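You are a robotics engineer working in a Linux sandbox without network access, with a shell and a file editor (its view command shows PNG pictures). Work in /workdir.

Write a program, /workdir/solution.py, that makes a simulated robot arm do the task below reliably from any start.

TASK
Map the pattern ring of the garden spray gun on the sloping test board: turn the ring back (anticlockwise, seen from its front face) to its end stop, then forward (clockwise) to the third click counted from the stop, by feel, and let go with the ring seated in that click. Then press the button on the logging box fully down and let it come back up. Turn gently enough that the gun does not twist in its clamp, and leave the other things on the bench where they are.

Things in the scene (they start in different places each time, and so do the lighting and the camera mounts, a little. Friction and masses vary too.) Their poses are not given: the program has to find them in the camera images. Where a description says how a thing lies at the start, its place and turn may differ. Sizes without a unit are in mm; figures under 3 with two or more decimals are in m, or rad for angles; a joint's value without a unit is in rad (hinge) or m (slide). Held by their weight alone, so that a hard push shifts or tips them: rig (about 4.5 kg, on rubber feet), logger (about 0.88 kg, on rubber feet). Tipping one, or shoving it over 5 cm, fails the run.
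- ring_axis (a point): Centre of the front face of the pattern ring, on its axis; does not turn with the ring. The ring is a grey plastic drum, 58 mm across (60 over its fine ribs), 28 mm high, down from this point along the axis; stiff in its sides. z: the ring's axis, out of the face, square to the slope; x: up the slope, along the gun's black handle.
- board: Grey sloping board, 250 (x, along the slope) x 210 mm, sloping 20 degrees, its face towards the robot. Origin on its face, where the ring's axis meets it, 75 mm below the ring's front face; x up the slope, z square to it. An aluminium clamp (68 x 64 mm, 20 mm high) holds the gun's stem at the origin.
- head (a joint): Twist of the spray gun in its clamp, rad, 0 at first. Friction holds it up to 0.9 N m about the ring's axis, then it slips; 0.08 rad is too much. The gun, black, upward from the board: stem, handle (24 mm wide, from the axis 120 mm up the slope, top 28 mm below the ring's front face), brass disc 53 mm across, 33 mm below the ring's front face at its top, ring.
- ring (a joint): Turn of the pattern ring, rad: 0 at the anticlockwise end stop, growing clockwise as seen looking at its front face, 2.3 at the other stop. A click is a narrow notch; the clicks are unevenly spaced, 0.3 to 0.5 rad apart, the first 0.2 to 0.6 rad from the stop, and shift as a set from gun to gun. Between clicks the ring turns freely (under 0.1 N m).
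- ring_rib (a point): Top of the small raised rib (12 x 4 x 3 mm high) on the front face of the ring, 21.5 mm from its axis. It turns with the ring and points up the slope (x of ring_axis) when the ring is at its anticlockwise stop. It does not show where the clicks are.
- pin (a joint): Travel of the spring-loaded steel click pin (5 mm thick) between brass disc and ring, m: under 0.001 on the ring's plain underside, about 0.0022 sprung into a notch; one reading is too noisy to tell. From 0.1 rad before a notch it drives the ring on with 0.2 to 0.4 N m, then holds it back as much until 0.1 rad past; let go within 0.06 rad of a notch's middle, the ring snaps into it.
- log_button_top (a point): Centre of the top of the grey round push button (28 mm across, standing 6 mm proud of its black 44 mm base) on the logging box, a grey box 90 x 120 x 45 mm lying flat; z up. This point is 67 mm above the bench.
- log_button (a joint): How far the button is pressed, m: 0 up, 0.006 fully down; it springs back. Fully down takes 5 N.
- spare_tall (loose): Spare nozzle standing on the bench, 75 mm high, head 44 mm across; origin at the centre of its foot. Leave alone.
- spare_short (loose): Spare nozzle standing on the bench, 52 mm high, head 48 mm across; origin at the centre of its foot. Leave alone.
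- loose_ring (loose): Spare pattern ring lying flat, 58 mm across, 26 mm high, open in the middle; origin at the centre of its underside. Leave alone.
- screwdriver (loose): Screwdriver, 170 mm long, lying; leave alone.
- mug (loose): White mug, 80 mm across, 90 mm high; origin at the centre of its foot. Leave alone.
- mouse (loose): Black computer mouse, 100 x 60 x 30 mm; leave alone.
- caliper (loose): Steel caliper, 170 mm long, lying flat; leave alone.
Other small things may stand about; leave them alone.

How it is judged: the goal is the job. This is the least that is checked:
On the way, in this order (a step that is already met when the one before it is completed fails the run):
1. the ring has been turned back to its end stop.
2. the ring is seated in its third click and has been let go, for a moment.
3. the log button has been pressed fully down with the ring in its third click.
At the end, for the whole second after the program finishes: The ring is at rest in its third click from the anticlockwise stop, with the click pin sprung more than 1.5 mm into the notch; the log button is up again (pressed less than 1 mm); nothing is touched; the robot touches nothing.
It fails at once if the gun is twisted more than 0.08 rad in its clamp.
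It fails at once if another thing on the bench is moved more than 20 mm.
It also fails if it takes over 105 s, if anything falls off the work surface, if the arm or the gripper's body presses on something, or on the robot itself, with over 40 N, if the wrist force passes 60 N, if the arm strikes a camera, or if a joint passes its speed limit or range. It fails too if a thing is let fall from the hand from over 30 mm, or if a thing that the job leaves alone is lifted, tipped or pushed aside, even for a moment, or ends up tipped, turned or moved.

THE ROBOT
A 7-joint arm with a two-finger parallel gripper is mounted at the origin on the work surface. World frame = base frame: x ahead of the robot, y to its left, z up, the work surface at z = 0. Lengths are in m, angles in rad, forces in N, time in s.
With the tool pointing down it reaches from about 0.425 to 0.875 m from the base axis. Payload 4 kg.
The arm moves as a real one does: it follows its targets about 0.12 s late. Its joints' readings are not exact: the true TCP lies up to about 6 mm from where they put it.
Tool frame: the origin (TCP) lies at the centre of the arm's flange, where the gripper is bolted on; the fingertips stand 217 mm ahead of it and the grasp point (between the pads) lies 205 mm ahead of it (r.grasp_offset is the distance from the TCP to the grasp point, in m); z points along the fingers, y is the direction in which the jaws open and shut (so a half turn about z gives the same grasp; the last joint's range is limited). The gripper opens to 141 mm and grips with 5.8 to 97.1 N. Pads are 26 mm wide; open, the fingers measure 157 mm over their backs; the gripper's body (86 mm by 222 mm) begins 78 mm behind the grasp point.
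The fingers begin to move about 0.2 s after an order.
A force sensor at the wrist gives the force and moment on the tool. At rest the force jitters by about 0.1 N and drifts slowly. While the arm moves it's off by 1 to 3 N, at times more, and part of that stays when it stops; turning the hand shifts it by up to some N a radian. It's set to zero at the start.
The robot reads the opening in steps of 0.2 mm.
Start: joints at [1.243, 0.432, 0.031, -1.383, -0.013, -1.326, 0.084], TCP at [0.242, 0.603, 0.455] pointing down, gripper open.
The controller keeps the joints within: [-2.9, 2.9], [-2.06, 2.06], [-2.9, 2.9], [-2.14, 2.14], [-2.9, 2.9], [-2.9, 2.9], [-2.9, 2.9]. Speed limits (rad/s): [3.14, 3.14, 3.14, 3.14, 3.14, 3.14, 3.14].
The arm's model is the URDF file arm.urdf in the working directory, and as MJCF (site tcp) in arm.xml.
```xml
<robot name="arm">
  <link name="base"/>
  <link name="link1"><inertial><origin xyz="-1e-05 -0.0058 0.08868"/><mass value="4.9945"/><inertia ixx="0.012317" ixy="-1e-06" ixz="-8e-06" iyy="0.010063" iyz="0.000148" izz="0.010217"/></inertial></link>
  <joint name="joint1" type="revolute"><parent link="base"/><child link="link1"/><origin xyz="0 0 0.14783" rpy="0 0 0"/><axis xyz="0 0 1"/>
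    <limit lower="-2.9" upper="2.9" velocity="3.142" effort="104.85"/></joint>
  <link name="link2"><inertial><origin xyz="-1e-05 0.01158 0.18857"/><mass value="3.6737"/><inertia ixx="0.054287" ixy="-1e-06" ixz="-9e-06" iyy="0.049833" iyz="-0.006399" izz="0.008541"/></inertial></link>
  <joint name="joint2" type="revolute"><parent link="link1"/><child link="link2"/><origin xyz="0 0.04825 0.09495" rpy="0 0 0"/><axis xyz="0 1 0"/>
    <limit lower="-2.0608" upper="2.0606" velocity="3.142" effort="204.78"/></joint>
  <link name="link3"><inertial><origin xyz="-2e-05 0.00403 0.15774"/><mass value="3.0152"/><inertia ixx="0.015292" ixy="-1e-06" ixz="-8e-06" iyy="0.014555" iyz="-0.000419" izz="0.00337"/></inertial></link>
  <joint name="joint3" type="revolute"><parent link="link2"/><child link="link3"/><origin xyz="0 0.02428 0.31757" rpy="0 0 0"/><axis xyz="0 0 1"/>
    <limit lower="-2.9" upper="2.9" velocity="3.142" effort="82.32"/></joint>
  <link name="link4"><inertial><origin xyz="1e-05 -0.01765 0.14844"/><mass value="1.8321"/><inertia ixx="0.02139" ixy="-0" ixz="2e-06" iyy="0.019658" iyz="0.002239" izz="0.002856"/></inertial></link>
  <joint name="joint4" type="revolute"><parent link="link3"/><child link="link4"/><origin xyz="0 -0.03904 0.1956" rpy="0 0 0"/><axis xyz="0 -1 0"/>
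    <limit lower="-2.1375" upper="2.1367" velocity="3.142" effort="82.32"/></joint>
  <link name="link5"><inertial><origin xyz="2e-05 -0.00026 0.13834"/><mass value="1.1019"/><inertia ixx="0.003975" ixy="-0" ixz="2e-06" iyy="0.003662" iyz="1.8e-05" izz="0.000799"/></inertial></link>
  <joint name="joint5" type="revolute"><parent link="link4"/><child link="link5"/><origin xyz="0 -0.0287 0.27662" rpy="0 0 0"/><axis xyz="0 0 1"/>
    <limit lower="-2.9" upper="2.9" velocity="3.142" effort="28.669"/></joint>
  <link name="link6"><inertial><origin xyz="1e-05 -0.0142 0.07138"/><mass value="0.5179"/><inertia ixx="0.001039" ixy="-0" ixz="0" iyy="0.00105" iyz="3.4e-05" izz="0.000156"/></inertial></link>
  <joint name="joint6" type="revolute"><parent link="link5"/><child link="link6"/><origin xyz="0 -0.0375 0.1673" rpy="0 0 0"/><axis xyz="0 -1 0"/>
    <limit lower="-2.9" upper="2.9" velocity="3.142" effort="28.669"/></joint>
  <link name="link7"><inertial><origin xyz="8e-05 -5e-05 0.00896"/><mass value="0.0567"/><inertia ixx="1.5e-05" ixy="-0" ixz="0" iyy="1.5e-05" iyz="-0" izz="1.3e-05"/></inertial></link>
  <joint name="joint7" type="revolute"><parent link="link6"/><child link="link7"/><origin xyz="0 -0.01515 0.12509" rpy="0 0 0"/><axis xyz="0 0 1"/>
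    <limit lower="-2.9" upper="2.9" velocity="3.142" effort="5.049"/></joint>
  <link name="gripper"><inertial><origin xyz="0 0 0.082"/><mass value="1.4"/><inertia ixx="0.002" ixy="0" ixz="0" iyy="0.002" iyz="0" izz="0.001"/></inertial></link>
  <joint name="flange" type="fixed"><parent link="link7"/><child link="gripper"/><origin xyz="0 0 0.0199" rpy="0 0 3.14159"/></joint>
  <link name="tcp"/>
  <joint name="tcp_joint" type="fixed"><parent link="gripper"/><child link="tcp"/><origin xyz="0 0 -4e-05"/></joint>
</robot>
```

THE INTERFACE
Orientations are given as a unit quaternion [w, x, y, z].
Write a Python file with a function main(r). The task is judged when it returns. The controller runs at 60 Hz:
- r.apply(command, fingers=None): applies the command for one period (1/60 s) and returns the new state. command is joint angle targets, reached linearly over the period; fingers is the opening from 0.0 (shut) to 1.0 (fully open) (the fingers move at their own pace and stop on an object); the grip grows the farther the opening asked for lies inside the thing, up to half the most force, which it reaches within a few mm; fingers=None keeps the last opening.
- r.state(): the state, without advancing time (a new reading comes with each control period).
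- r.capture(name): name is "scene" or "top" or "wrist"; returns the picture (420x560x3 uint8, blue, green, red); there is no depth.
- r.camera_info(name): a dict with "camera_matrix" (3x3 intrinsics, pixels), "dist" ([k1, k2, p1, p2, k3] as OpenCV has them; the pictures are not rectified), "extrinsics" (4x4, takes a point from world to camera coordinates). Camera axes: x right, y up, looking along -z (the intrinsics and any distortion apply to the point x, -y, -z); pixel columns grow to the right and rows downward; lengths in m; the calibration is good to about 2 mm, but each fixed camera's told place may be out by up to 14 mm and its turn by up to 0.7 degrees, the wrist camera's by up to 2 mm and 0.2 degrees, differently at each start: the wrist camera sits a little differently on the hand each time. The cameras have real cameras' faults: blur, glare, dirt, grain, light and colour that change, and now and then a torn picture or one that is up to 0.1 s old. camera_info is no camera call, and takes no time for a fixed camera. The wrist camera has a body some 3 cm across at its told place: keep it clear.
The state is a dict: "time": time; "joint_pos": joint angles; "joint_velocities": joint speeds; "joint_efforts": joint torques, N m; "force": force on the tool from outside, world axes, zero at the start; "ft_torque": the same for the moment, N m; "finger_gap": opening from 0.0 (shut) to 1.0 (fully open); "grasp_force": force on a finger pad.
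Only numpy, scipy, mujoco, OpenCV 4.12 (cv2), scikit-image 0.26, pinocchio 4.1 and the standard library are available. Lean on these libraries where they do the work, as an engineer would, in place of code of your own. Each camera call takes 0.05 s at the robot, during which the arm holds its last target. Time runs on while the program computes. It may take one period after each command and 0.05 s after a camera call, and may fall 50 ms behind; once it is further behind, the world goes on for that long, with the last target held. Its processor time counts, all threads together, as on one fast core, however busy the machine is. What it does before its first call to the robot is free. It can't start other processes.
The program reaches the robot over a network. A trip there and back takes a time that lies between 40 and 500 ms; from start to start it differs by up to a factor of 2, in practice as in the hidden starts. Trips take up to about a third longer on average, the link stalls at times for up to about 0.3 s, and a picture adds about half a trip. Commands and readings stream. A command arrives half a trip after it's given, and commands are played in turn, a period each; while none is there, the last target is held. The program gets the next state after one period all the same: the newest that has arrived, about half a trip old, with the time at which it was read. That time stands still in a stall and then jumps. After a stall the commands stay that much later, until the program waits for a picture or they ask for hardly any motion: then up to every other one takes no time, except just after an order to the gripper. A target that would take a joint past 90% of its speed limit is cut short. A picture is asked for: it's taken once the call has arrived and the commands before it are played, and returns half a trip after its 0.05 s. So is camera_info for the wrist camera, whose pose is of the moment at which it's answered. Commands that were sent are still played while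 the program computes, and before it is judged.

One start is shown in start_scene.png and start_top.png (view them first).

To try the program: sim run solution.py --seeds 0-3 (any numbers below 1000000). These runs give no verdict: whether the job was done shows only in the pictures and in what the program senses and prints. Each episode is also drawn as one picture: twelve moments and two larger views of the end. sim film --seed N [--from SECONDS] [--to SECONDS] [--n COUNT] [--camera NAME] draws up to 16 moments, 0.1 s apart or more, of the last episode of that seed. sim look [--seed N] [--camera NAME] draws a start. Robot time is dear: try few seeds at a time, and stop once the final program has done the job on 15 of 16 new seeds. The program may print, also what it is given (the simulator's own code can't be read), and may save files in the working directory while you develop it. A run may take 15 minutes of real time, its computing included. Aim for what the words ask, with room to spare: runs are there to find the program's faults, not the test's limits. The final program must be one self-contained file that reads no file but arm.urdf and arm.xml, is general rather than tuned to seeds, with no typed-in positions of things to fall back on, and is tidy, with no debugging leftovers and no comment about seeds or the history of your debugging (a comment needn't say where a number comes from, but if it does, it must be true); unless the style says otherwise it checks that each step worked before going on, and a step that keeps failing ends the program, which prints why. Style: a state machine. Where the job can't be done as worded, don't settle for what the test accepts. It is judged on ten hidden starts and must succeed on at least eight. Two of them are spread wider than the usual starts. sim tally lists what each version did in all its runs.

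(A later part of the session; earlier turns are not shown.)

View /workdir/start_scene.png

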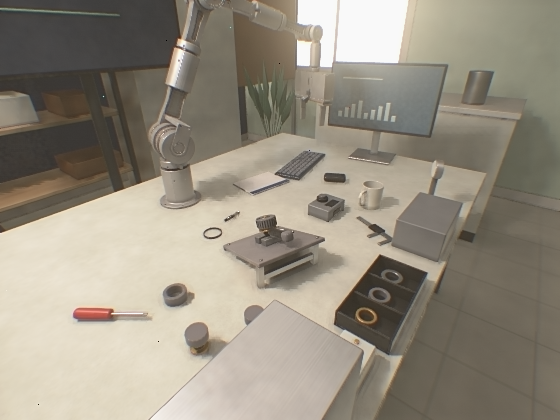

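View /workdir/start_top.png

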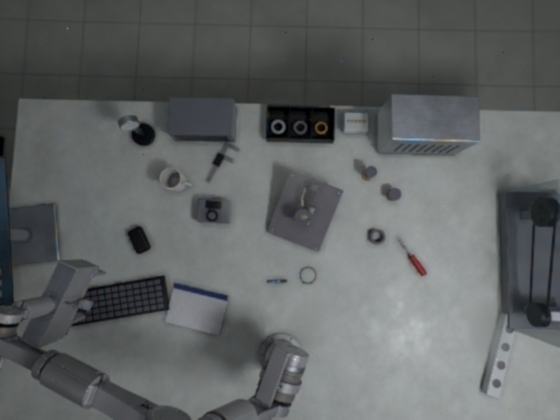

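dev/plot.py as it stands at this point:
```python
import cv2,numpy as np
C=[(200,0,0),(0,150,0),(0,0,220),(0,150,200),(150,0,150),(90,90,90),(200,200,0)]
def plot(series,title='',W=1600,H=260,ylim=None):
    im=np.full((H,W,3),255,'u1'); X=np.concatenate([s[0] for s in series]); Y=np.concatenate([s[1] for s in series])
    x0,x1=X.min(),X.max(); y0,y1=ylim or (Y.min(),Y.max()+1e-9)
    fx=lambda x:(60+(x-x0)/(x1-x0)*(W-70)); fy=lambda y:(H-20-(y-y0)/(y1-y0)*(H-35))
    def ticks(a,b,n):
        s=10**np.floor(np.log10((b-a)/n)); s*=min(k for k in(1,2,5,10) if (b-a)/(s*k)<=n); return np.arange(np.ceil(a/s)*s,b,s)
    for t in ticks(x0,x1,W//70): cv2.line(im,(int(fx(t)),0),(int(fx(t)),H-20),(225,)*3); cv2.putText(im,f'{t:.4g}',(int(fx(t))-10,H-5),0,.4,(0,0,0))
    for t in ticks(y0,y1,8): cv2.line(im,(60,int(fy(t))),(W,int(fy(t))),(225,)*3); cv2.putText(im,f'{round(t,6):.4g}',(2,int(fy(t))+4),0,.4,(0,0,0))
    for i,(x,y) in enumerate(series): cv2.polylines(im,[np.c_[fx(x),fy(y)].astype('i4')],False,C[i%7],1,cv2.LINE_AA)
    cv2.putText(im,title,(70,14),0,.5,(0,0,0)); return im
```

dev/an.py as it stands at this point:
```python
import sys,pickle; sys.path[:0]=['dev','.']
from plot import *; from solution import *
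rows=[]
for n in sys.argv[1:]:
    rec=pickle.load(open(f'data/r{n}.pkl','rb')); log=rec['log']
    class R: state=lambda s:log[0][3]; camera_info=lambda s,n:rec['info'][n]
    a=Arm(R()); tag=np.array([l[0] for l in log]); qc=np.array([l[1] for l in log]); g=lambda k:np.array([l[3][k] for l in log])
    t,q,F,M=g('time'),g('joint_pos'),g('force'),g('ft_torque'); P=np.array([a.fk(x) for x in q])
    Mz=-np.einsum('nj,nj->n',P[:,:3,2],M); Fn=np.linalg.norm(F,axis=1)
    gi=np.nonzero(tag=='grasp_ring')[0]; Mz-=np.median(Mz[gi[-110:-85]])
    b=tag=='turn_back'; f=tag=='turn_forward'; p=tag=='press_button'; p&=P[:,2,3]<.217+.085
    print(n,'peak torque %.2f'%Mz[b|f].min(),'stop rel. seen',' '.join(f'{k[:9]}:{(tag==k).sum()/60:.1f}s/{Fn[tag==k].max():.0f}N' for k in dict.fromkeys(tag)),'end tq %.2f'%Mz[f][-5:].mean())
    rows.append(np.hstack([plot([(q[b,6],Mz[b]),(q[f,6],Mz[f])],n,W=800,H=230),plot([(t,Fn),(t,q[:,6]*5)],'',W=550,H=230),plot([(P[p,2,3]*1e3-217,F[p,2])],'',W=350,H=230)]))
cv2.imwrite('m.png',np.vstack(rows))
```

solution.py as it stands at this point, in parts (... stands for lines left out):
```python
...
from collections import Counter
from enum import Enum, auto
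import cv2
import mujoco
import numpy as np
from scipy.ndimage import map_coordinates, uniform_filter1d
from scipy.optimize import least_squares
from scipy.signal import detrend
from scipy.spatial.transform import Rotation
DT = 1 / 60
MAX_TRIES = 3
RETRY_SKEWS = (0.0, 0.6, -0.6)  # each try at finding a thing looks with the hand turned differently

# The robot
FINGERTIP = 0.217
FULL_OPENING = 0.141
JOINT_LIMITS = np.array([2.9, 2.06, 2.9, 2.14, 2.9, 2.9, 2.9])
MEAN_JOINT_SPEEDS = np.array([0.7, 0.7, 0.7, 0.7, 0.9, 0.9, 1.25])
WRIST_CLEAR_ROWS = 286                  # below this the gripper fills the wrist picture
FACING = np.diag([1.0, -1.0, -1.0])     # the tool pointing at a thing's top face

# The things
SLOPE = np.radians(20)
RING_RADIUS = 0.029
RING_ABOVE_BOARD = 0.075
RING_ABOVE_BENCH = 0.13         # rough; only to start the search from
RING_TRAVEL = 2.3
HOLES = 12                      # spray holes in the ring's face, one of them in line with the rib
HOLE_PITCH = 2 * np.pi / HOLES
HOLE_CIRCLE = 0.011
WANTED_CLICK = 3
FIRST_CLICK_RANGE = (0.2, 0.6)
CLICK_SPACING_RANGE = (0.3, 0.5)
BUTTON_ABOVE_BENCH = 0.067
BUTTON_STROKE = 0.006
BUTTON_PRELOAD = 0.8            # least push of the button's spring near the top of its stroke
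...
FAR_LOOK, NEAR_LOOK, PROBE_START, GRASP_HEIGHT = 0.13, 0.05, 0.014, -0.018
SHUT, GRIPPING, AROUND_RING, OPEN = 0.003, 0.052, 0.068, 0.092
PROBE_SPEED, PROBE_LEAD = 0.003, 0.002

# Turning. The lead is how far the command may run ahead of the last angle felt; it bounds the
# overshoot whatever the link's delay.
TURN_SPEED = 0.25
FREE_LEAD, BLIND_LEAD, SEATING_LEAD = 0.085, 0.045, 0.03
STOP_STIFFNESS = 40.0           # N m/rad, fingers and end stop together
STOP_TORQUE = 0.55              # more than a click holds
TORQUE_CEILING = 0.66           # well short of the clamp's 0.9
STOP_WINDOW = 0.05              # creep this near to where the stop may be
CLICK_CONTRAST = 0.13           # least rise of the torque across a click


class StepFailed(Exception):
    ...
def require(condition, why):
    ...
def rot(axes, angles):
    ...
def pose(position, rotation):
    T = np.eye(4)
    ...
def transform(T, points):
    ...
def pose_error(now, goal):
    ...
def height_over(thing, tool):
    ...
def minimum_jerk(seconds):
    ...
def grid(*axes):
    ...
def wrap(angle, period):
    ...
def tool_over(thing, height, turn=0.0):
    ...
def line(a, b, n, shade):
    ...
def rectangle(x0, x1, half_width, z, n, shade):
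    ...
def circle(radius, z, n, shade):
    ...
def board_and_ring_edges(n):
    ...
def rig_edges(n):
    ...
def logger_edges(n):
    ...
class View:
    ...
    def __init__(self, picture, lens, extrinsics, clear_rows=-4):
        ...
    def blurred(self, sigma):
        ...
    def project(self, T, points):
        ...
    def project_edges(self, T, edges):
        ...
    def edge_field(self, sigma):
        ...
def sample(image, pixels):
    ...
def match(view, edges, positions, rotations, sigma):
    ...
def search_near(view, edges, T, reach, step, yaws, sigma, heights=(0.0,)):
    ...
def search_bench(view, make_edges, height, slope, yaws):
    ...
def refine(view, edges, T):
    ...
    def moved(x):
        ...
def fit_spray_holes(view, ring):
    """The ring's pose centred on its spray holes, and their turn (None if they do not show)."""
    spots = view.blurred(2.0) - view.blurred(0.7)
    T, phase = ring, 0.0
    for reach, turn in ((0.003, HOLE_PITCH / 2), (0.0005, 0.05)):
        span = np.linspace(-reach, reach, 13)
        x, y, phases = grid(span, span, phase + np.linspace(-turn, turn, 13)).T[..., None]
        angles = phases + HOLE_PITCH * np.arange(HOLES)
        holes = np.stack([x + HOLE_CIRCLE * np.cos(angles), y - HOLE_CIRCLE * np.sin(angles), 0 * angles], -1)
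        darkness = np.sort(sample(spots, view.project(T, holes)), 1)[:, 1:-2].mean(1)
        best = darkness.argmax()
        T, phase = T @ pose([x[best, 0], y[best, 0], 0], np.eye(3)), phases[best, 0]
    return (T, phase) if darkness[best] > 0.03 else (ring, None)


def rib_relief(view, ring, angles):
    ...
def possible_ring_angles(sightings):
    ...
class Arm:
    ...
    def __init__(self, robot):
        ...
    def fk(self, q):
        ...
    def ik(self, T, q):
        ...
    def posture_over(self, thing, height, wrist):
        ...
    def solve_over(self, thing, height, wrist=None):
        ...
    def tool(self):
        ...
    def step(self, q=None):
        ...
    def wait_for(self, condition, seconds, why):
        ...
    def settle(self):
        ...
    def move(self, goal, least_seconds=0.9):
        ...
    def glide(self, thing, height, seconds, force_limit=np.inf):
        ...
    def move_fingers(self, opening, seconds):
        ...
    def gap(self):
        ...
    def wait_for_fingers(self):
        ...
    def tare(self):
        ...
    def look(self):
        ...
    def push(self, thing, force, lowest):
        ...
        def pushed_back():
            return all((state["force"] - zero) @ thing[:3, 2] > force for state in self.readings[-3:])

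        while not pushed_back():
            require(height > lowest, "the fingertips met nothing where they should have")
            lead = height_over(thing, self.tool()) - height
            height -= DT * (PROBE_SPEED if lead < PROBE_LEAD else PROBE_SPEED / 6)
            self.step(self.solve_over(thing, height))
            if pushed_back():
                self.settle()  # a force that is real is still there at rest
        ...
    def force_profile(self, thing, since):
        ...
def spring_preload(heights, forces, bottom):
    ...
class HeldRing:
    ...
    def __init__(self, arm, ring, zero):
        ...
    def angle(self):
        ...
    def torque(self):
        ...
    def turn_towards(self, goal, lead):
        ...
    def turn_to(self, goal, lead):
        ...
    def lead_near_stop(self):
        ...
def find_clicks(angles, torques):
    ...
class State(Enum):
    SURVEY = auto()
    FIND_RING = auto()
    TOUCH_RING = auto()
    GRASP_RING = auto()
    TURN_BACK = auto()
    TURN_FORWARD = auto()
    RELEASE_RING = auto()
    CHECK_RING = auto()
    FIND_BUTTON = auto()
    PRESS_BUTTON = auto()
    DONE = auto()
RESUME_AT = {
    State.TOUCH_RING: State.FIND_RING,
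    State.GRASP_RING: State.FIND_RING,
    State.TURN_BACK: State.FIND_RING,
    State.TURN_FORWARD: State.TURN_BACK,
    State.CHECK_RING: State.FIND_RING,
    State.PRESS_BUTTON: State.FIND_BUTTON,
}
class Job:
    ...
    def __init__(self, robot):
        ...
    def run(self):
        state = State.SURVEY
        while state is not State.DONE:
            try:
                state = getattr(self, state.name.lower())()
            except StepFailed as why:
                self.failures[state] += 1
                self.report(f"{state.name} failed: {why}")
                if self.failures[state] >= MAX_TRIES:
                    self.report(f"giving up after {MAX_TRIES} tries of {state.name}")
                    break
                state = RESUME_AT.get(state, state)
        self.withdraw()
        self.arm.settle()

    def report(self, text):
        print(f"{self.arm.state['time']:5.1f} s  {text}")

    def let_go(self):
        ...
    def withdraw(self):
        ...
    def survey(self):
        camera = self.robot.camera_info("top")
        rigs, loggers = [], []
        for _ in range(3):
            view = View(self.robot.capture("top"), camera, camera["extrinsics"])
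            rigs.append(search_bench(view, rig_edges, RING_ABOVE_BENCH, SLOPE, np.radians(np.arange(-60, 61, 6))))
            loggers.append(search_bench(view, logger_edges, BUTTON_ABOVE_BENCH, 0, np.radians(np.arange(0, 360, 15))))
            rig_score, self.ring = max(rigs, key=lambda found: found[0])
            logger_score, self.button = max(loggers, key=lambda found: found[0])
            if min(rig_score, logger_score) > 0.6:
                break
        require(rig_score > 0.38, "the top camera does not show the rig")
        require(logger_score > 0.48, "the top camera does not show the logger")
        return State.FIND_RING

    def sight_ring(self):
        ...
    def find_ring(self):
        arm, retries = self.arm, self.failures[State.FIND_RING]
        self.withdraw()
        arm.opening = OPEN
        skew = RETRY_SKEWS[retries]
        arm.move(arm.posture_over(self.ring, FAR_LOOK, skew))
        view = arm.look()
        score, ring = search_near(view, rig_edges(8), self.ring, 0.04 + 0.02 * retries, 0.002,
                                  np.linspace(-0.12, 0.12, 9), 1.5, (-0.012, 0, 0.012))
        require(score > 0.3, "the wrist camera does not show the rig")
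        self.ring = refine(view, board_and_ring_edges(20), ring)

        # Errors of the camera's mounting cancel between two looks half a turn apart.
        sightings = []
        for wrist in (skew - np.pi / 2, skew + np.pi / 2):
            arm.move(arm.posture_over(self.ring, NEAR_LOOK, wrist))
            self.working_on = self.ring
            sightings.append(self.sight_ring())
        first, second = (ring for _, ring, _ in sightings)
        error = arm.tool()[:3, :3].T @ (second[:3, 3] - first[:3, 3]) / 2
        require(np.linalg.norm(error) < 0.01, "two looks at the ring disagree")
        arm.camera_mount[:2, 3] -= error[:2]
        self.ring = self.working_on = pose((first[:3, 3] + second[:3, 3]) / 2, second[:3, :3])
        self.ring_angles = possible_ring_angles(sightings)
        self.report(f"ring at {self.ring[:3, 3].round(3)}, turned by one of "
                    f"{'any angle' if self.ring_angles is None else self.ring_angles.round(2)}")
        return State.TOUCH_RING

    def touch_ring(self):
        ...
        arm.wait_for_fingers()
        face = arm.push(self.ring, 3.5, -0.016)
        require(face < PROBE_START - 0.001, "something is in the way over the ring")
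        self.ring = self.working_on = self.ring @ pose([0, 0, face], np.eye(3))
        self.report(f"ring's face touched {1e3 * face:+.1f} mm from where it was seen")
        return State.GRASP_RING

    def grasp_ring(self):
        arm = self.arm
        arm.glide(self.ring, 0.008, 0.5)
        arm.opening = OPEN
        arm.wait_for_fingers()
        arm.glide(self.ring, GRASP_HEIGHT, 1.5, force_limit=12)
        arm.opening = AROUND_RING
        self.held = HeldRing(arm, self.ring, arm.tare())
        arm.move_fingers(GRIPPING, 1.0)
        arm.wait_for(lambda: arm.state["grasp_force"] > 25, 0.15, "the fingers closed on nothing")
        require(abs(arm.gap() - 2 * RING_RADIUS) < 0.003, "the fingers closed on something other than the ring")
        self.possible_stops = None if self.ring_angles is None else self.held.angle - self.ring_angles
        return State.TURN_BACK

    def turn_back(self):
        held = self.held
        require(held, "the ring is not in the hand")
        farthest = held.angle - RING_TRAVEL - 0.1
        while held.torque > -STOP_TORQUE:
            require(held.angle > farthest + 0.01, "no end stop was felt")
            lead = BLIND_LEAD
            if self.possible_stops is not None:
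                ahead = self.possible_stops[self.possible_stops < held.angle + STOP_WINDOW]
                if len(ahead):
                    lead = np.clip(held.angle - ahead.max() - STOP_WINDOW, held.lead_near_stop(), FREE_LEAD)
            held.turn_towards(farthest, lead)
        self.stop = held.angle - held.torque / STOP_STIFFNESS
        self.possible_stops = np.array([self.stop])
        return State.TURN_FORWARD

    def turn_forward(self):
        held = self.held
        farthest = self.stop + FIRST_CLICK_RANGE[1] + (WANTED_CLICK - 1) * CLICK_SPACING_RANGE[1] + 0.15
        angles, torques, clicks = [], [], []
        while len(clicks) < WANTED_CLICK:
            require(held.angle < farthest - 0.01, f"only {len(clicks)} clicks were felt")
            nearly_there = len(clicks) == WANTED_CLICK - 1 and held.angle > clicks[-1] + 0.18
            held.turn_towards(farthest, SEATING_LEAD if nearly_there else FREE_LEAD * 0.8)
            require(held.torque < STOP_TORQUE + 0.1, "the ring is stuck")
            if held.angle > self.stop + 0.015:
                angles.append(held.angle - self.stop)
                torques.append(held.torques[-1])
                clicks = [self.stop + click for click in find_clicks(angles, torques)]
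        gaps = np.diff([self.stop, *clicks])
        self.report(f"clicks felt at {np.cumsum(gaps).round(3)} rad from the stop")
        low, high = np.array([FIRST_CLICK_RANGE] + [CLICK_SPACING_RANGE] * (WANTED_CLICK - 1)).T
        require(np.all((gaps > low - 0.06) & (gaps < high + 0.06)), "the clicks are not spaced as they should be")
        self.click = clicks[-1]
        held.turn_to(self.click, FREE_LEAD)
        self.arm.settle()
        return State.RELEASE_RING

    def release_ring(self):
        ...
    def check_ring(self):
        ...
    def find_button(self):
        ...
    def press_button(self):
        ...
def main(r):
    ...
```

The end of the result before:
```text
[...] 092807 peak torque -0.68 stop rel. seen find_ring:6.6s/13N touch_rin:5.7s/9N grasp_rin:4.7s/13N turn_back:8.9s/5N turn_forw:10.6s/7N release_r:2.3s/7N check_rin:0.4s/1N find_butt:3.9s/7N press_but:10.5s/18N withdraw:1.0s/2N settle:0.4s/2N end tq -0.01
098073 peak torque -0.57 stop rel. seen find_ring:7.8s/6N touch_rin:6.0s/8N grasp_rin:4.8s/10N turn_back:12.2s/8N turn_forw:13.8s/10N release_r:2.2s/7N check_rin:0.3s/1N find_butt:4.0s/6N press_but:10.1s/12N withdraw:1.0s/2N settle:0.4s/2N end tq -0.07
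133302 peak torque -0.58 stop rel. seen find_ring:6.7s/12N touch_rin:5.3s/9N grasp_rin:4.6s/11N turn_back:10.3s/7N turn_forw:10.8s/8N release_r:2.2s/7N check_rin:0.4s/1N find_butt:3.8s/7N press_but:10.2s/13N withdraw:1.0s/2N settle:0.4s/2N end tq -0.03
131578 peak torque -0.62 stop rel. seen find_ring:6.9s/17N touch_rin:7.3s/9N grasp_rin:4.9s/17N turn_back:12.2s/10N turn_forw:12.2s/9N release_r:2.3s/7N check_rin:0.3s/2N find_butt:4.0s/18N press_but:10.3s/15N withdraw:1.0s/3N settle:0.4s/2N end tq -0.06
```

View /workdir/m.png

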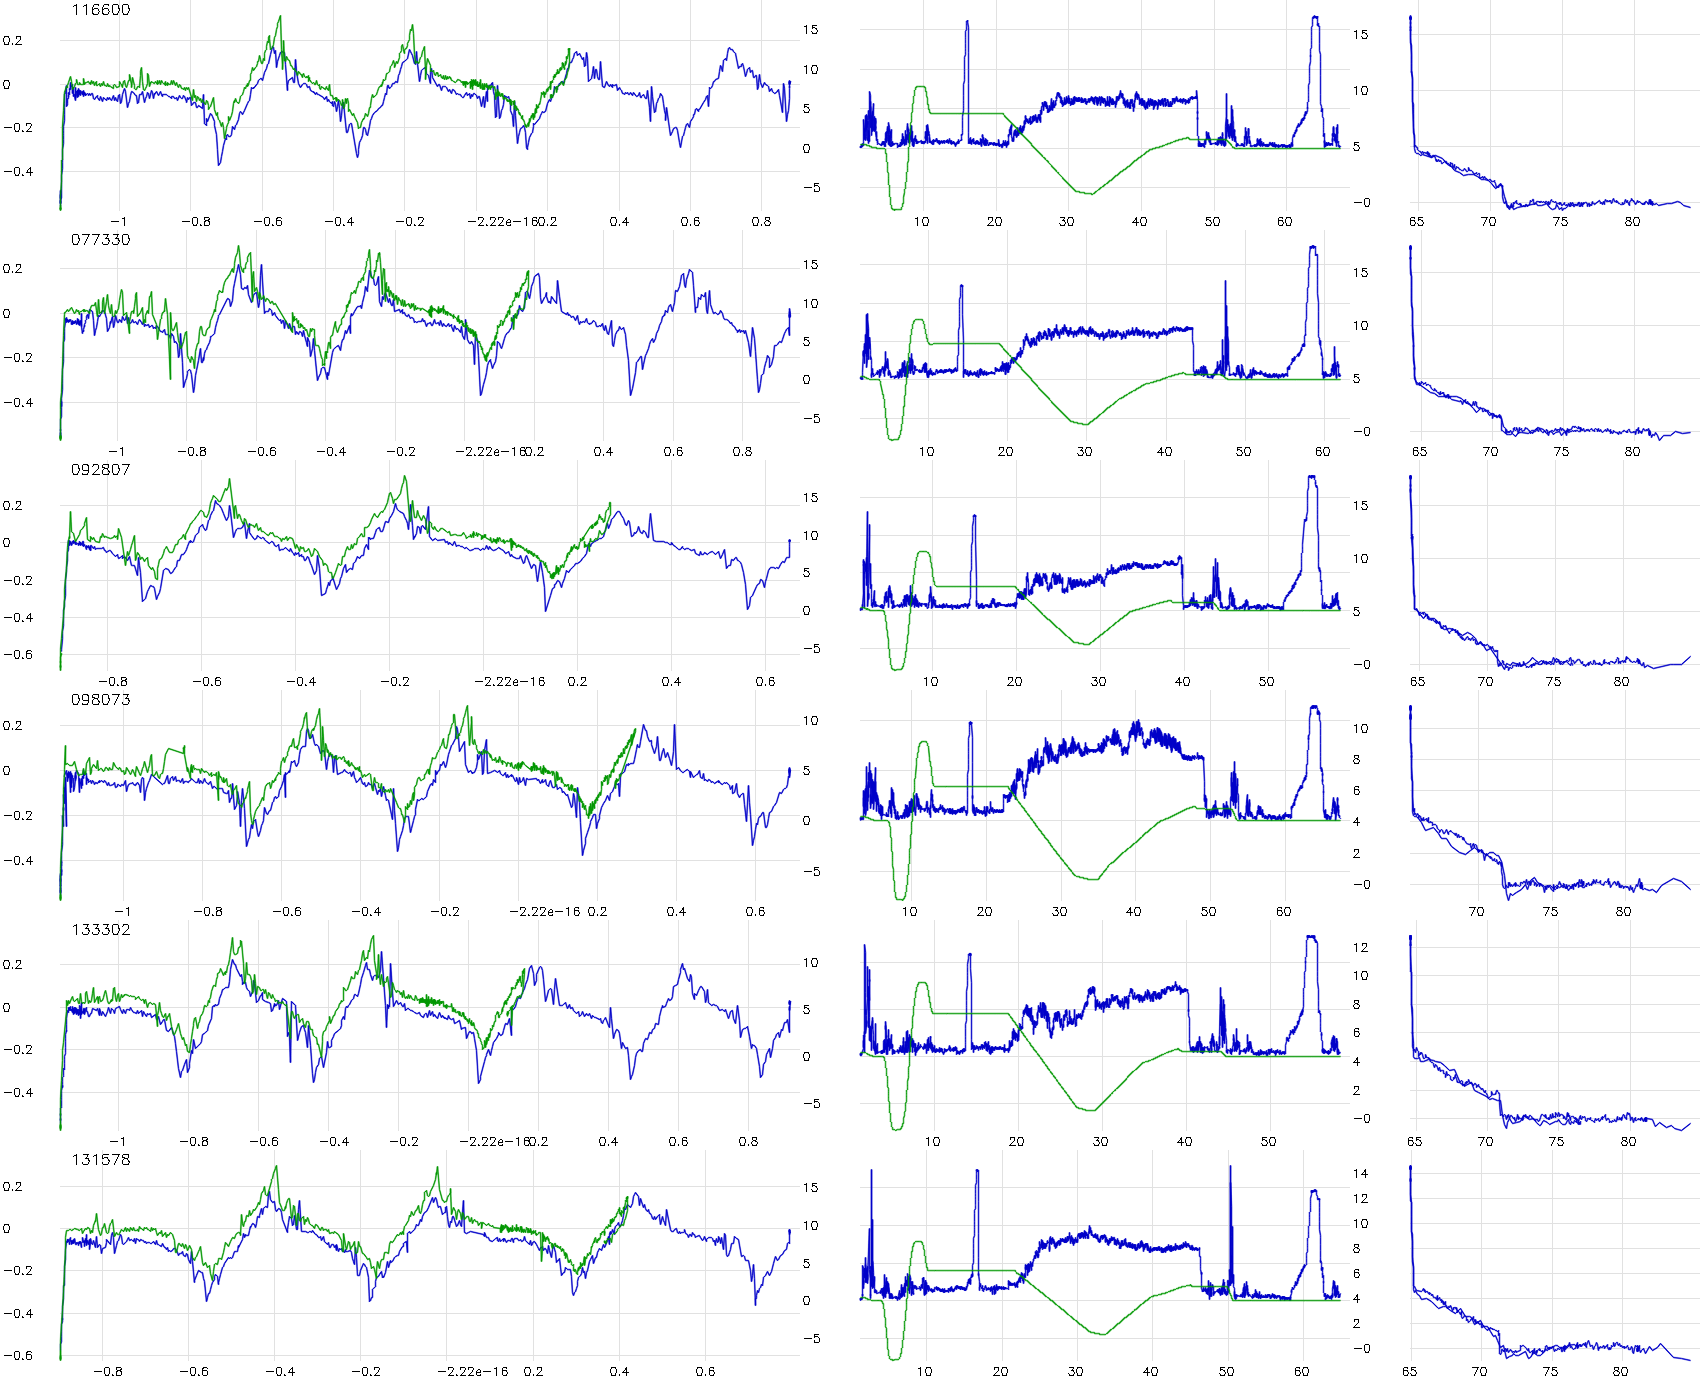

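```bash
cd /workdir; cat > dev/sp.py <<'E'
import sys,pickle; sys.path[:0]=['dev','.']
from plot import *; from solution import *
rows=[]
for n,st in (('131578','find_ring'),('131578','find_button'),('077330','find_button')):
    rec=pickle.load(open(f'data/r{n}.pkl','rb')); log=[l for l in rec['log'] if l[0]==st][:200]
    class R: state=lambda s:log[0][3]; camera_info=lambda s,n:rec['info'][n]
    a=Arm(R()); g=lambda k:np.array([l[3][k] for l in log]); t=g('time'); qc=np.array([l[1] for l in log]); i=np.arange(len(t))
    tip=np.array([(a.fk(x)@[0,0,.217,1])[2] for x in g('joint_pos')])
    rows.append(np.hstack([plot([(t,g('force')[:,k]) for k in range(3)]+[(t,tip*50)],'F, tip z*50',W=560),plot([(t,g('joint_velocities')[:,k]) for k in range(6)],'vel',W=560),plot([(i[1:],np.diff(qc[:,k])*60) for k in range(6)],'cmd vel',W=560)]))
cv2.imwrite('m.png',np.vstack(rows))
E
python3 dev/sp.py
```

View /workdir/m.png

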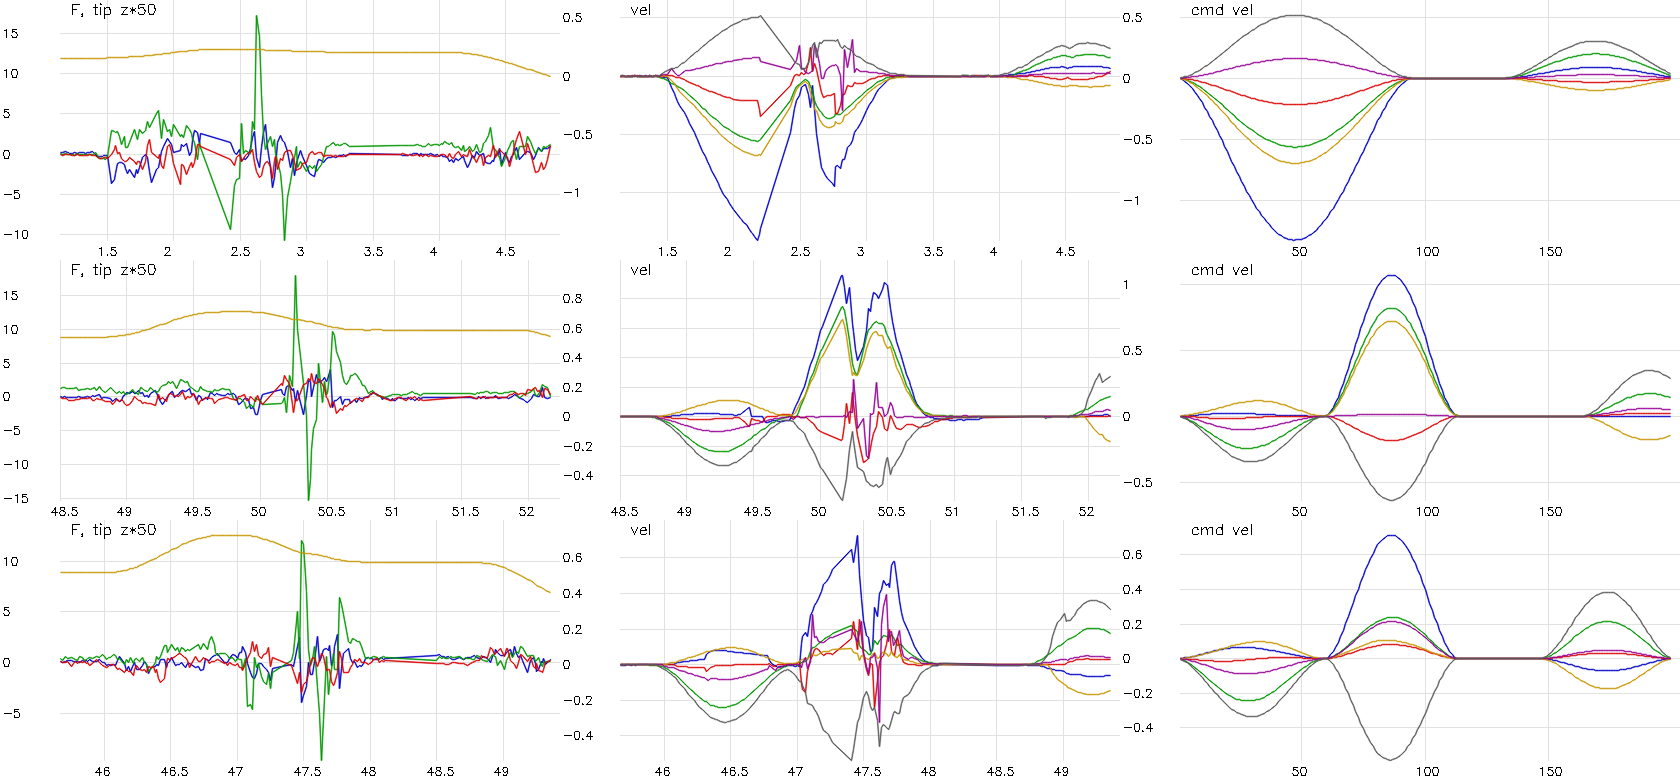

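```bash
cd /workdir; python3 - <<'E'
s=open('solution.py').read()
def rep(a,b):
    global s
    assert a in s,a
    s=s.replace(a,b)
rep("[0.7, 0.7, 0.7, 0.7, 0.9, 0.9, 1.25]","[0.5, 0.5, 0.5, 0.5, 0.7, 0.7, 1.15]")
rep('''    for reach, turn in ((0.003, HOLE_PITCH / 2), (0.0005, 0.05)):
        span = np.linspace(-reach, reach, 13)''','''    for reach, turn in ((0.0045, HOLE_PITCH / 2), (0.0006, 0.05)):
        span = np.linspace(-reach, reach, 19)''')
rep("darkness[best] > 0.03","darkness[best] > 0.06")
rep('''        require(held, "the ring is not in the hand")
''','')
rep('''        self.report(f"ring at {self.ring[:3, 3].round(3)}, turned by one of "
                    f"{'any angle' if self.ring_angles is None else self.ring_angles.round(2)}")
''','''        require(self.ring_angles is not None or retries > 0, "the ring's turn cannot be read")
        turn = "unknown" if self.ring_angles is None else f"at least {self.ring_angles[0]:.2f} rad"
        self.report(f"ring found at {self.ring[:3, 3].round(3)}; its turn from the stop is {turn}")
''')
rep('''        self.withdraw()
        self.arm.settle()
''','''        try:
            self.withdraw()
            self.arm.settle()
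        except StepFailed as why:
            self.report(f"could not withdraw: {why}")
''')
rep("if min(rig_score, logger_score) > 0.6:","if rig_score > 0.55 and logger_score > 0.6:")
rep('''FREE_LEAD, BLIND_LEAD, SEATING_LEAD = 0.085, 0.045, 0.03
''','''FREE_LEAD = 0.085               # going back, where the stop is known not to be
BLIND_LEAD = 0.045              # going back, when the ring's turn could not be read
COUNTING_LEAD = 0.068           # going forward
SEATING_LEAD = 0.03             # going into the wanted click
''')
rep("FREE_LEAD * 0.8","COUNTING_LEAD")
rep("# a force that is real is still there at rest","# a real contact outlasts a passing error of the sensor")
rep('''        self.possible_stops = np.array([self.stop])
''','''        self.possible_stops = np.array([self.stop])
        self.report("end stop felt")
''')
rep("        self.arm.settle()\n        return State.RELEASE_RING","        self.arm.settle()\n        return State.RELEASE_RING")
open('solution.py','w').write(s)
E
cat solution.py > dev/f1.py; cat >> dev/f1.py <<'E'
_f=fit_spray_holes
fit_spray_holes=lambda v,r:(r,None)
E
cat dev/tail.py >> dev/f1.py
cat solution.py > dev/f2.py; cat >> dev/f2.py <<'E'
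def once(name):
    f=getattr(Job,name); n=[0]
    def w(self):
        o=f(self); n[0]+=1
        if n[0]==1: raise StepFailed('injected')
        return o
    setattr(Job,name,w)
for n in ('grasp_ring','turn_forward','find_button'): once(n)
E
cat dev/tail.py >> dev/f2.py
sim run dev/f1.py --seeds 9 | tee o.txt; sim run dev/f2.py --seeds 5; python3 dev/an.py $(grep -o 'REC [0-9]*' o.txt | cut -c5-)
```

View /workdir/m.png

```text
seed 9: ran (79.05 s, 1.07 s of it while the program computed)
  peaks (forces smoothed over 0.04 s; joint_speed as a share of its limit): {'wrist_N': 14.13, 'joint_speed': 0.7}
  printed:
     10.6 s  FIND_RING failed: the ring's turn cannot be read
     19.2 s  ring found at [ 0.629 -0.077  0.126]; its turn from the stop is unknown
     25.0 s  ring's face touched +4.0 mm from where it was seen
     45.9 s  end stop felt
     56.6 s  clicks felt at [0.39  0.768 1.236] rad from the stop
     60.8 s  ring let go; its spray holes do not show, so feel alone vouches for it
     76.1 s  button pressed through its whole stroke, and felt to come back up
    REC 023677 trip 0.40 top0.63 top0.79 near0.58(13mm) near0.56(2mm) noholes near0.52(7mm) noholes near0.58(6mm) near0.61(5mm) noholes near0.51(4mm) noholes near0.51(3mm) noholes near0.87(13mm) near0.91(0mm) spring2.4 spring2.3
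seed 9 drawn, picture: /workdir/pics/film_13_9.png
1 run
seed 5: stopped at 105.01 s: out of time (105.01 s, 1.01 s of it while the program computed)
  peaks (forces smoothed over 0.04 s; joint_speed as a share of its limit): {'wrist_N': 15.36, 'joint_speed': 0.7}
  printed:
      9.7 s  ring found at [ 0.59  -0.027  0.126]; its turn from the stop is at least 1.54 rad
     15.2 s  ring's face touched +4.1 mm from where it was seen
     20.0 s  GRASP_RING failed: injected
     29.8 s  ring found at [ 0.59  -0.027  0.126]; its turn from the stop is at least 1.54 rad
     35.4 s  ring's face touched +4.1 mm from where it was seen
     50.6 s  end stop felt
     61.2 s  clicks felt at [0.242 0.626 1.094] rad from the stop
     62.1 s  TURN_FORWARD failed: injected
     74.2 s  end stop felt
     83.9 s  clicks felt at [0.243 0.623 1.095] rad from the stop
     88.0 s  ring let go and seen +0.013 rad from where the click was felt
     93.1 s  FIND_BUTTON failed: injected
    REC 092807 trip 0.57 top0.64 top0.73 near0.64(10mm) near0.63(4mm) holes0.40(1.2mm) near0.57(5mm) holes0.45(1.5mm) rib9.2 rib13.1 near0.63(2mm) near0.64(4mm) holes0.40(1.3mm) near0.58(1mm) holes0.43(1.4mm) rib10.1 rib11.5 near0.57(2mm) holes0.36(1.5mm) near0.89(2mm) near0.86(2mm) near0.86(2mm) near0.93(0mm)
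seed 5 drawn, picture: /workdir/pics/film_14_5.png
1 run
023677 peak torque -0.97 stop rel. seen find_ring:16.0s/6N touch_rin:5.8s/8N grasp_rin:4.7s/10N turn_back:16.2s/4N turn_forw:11.6s/5N release_r:2.5s/4N check_rin:0.5s/2N find_butt:4.4s/5N press_but:10.4s/14N withdraw:1.0s/4N settle:0.4s/2N end tq -0.06
```

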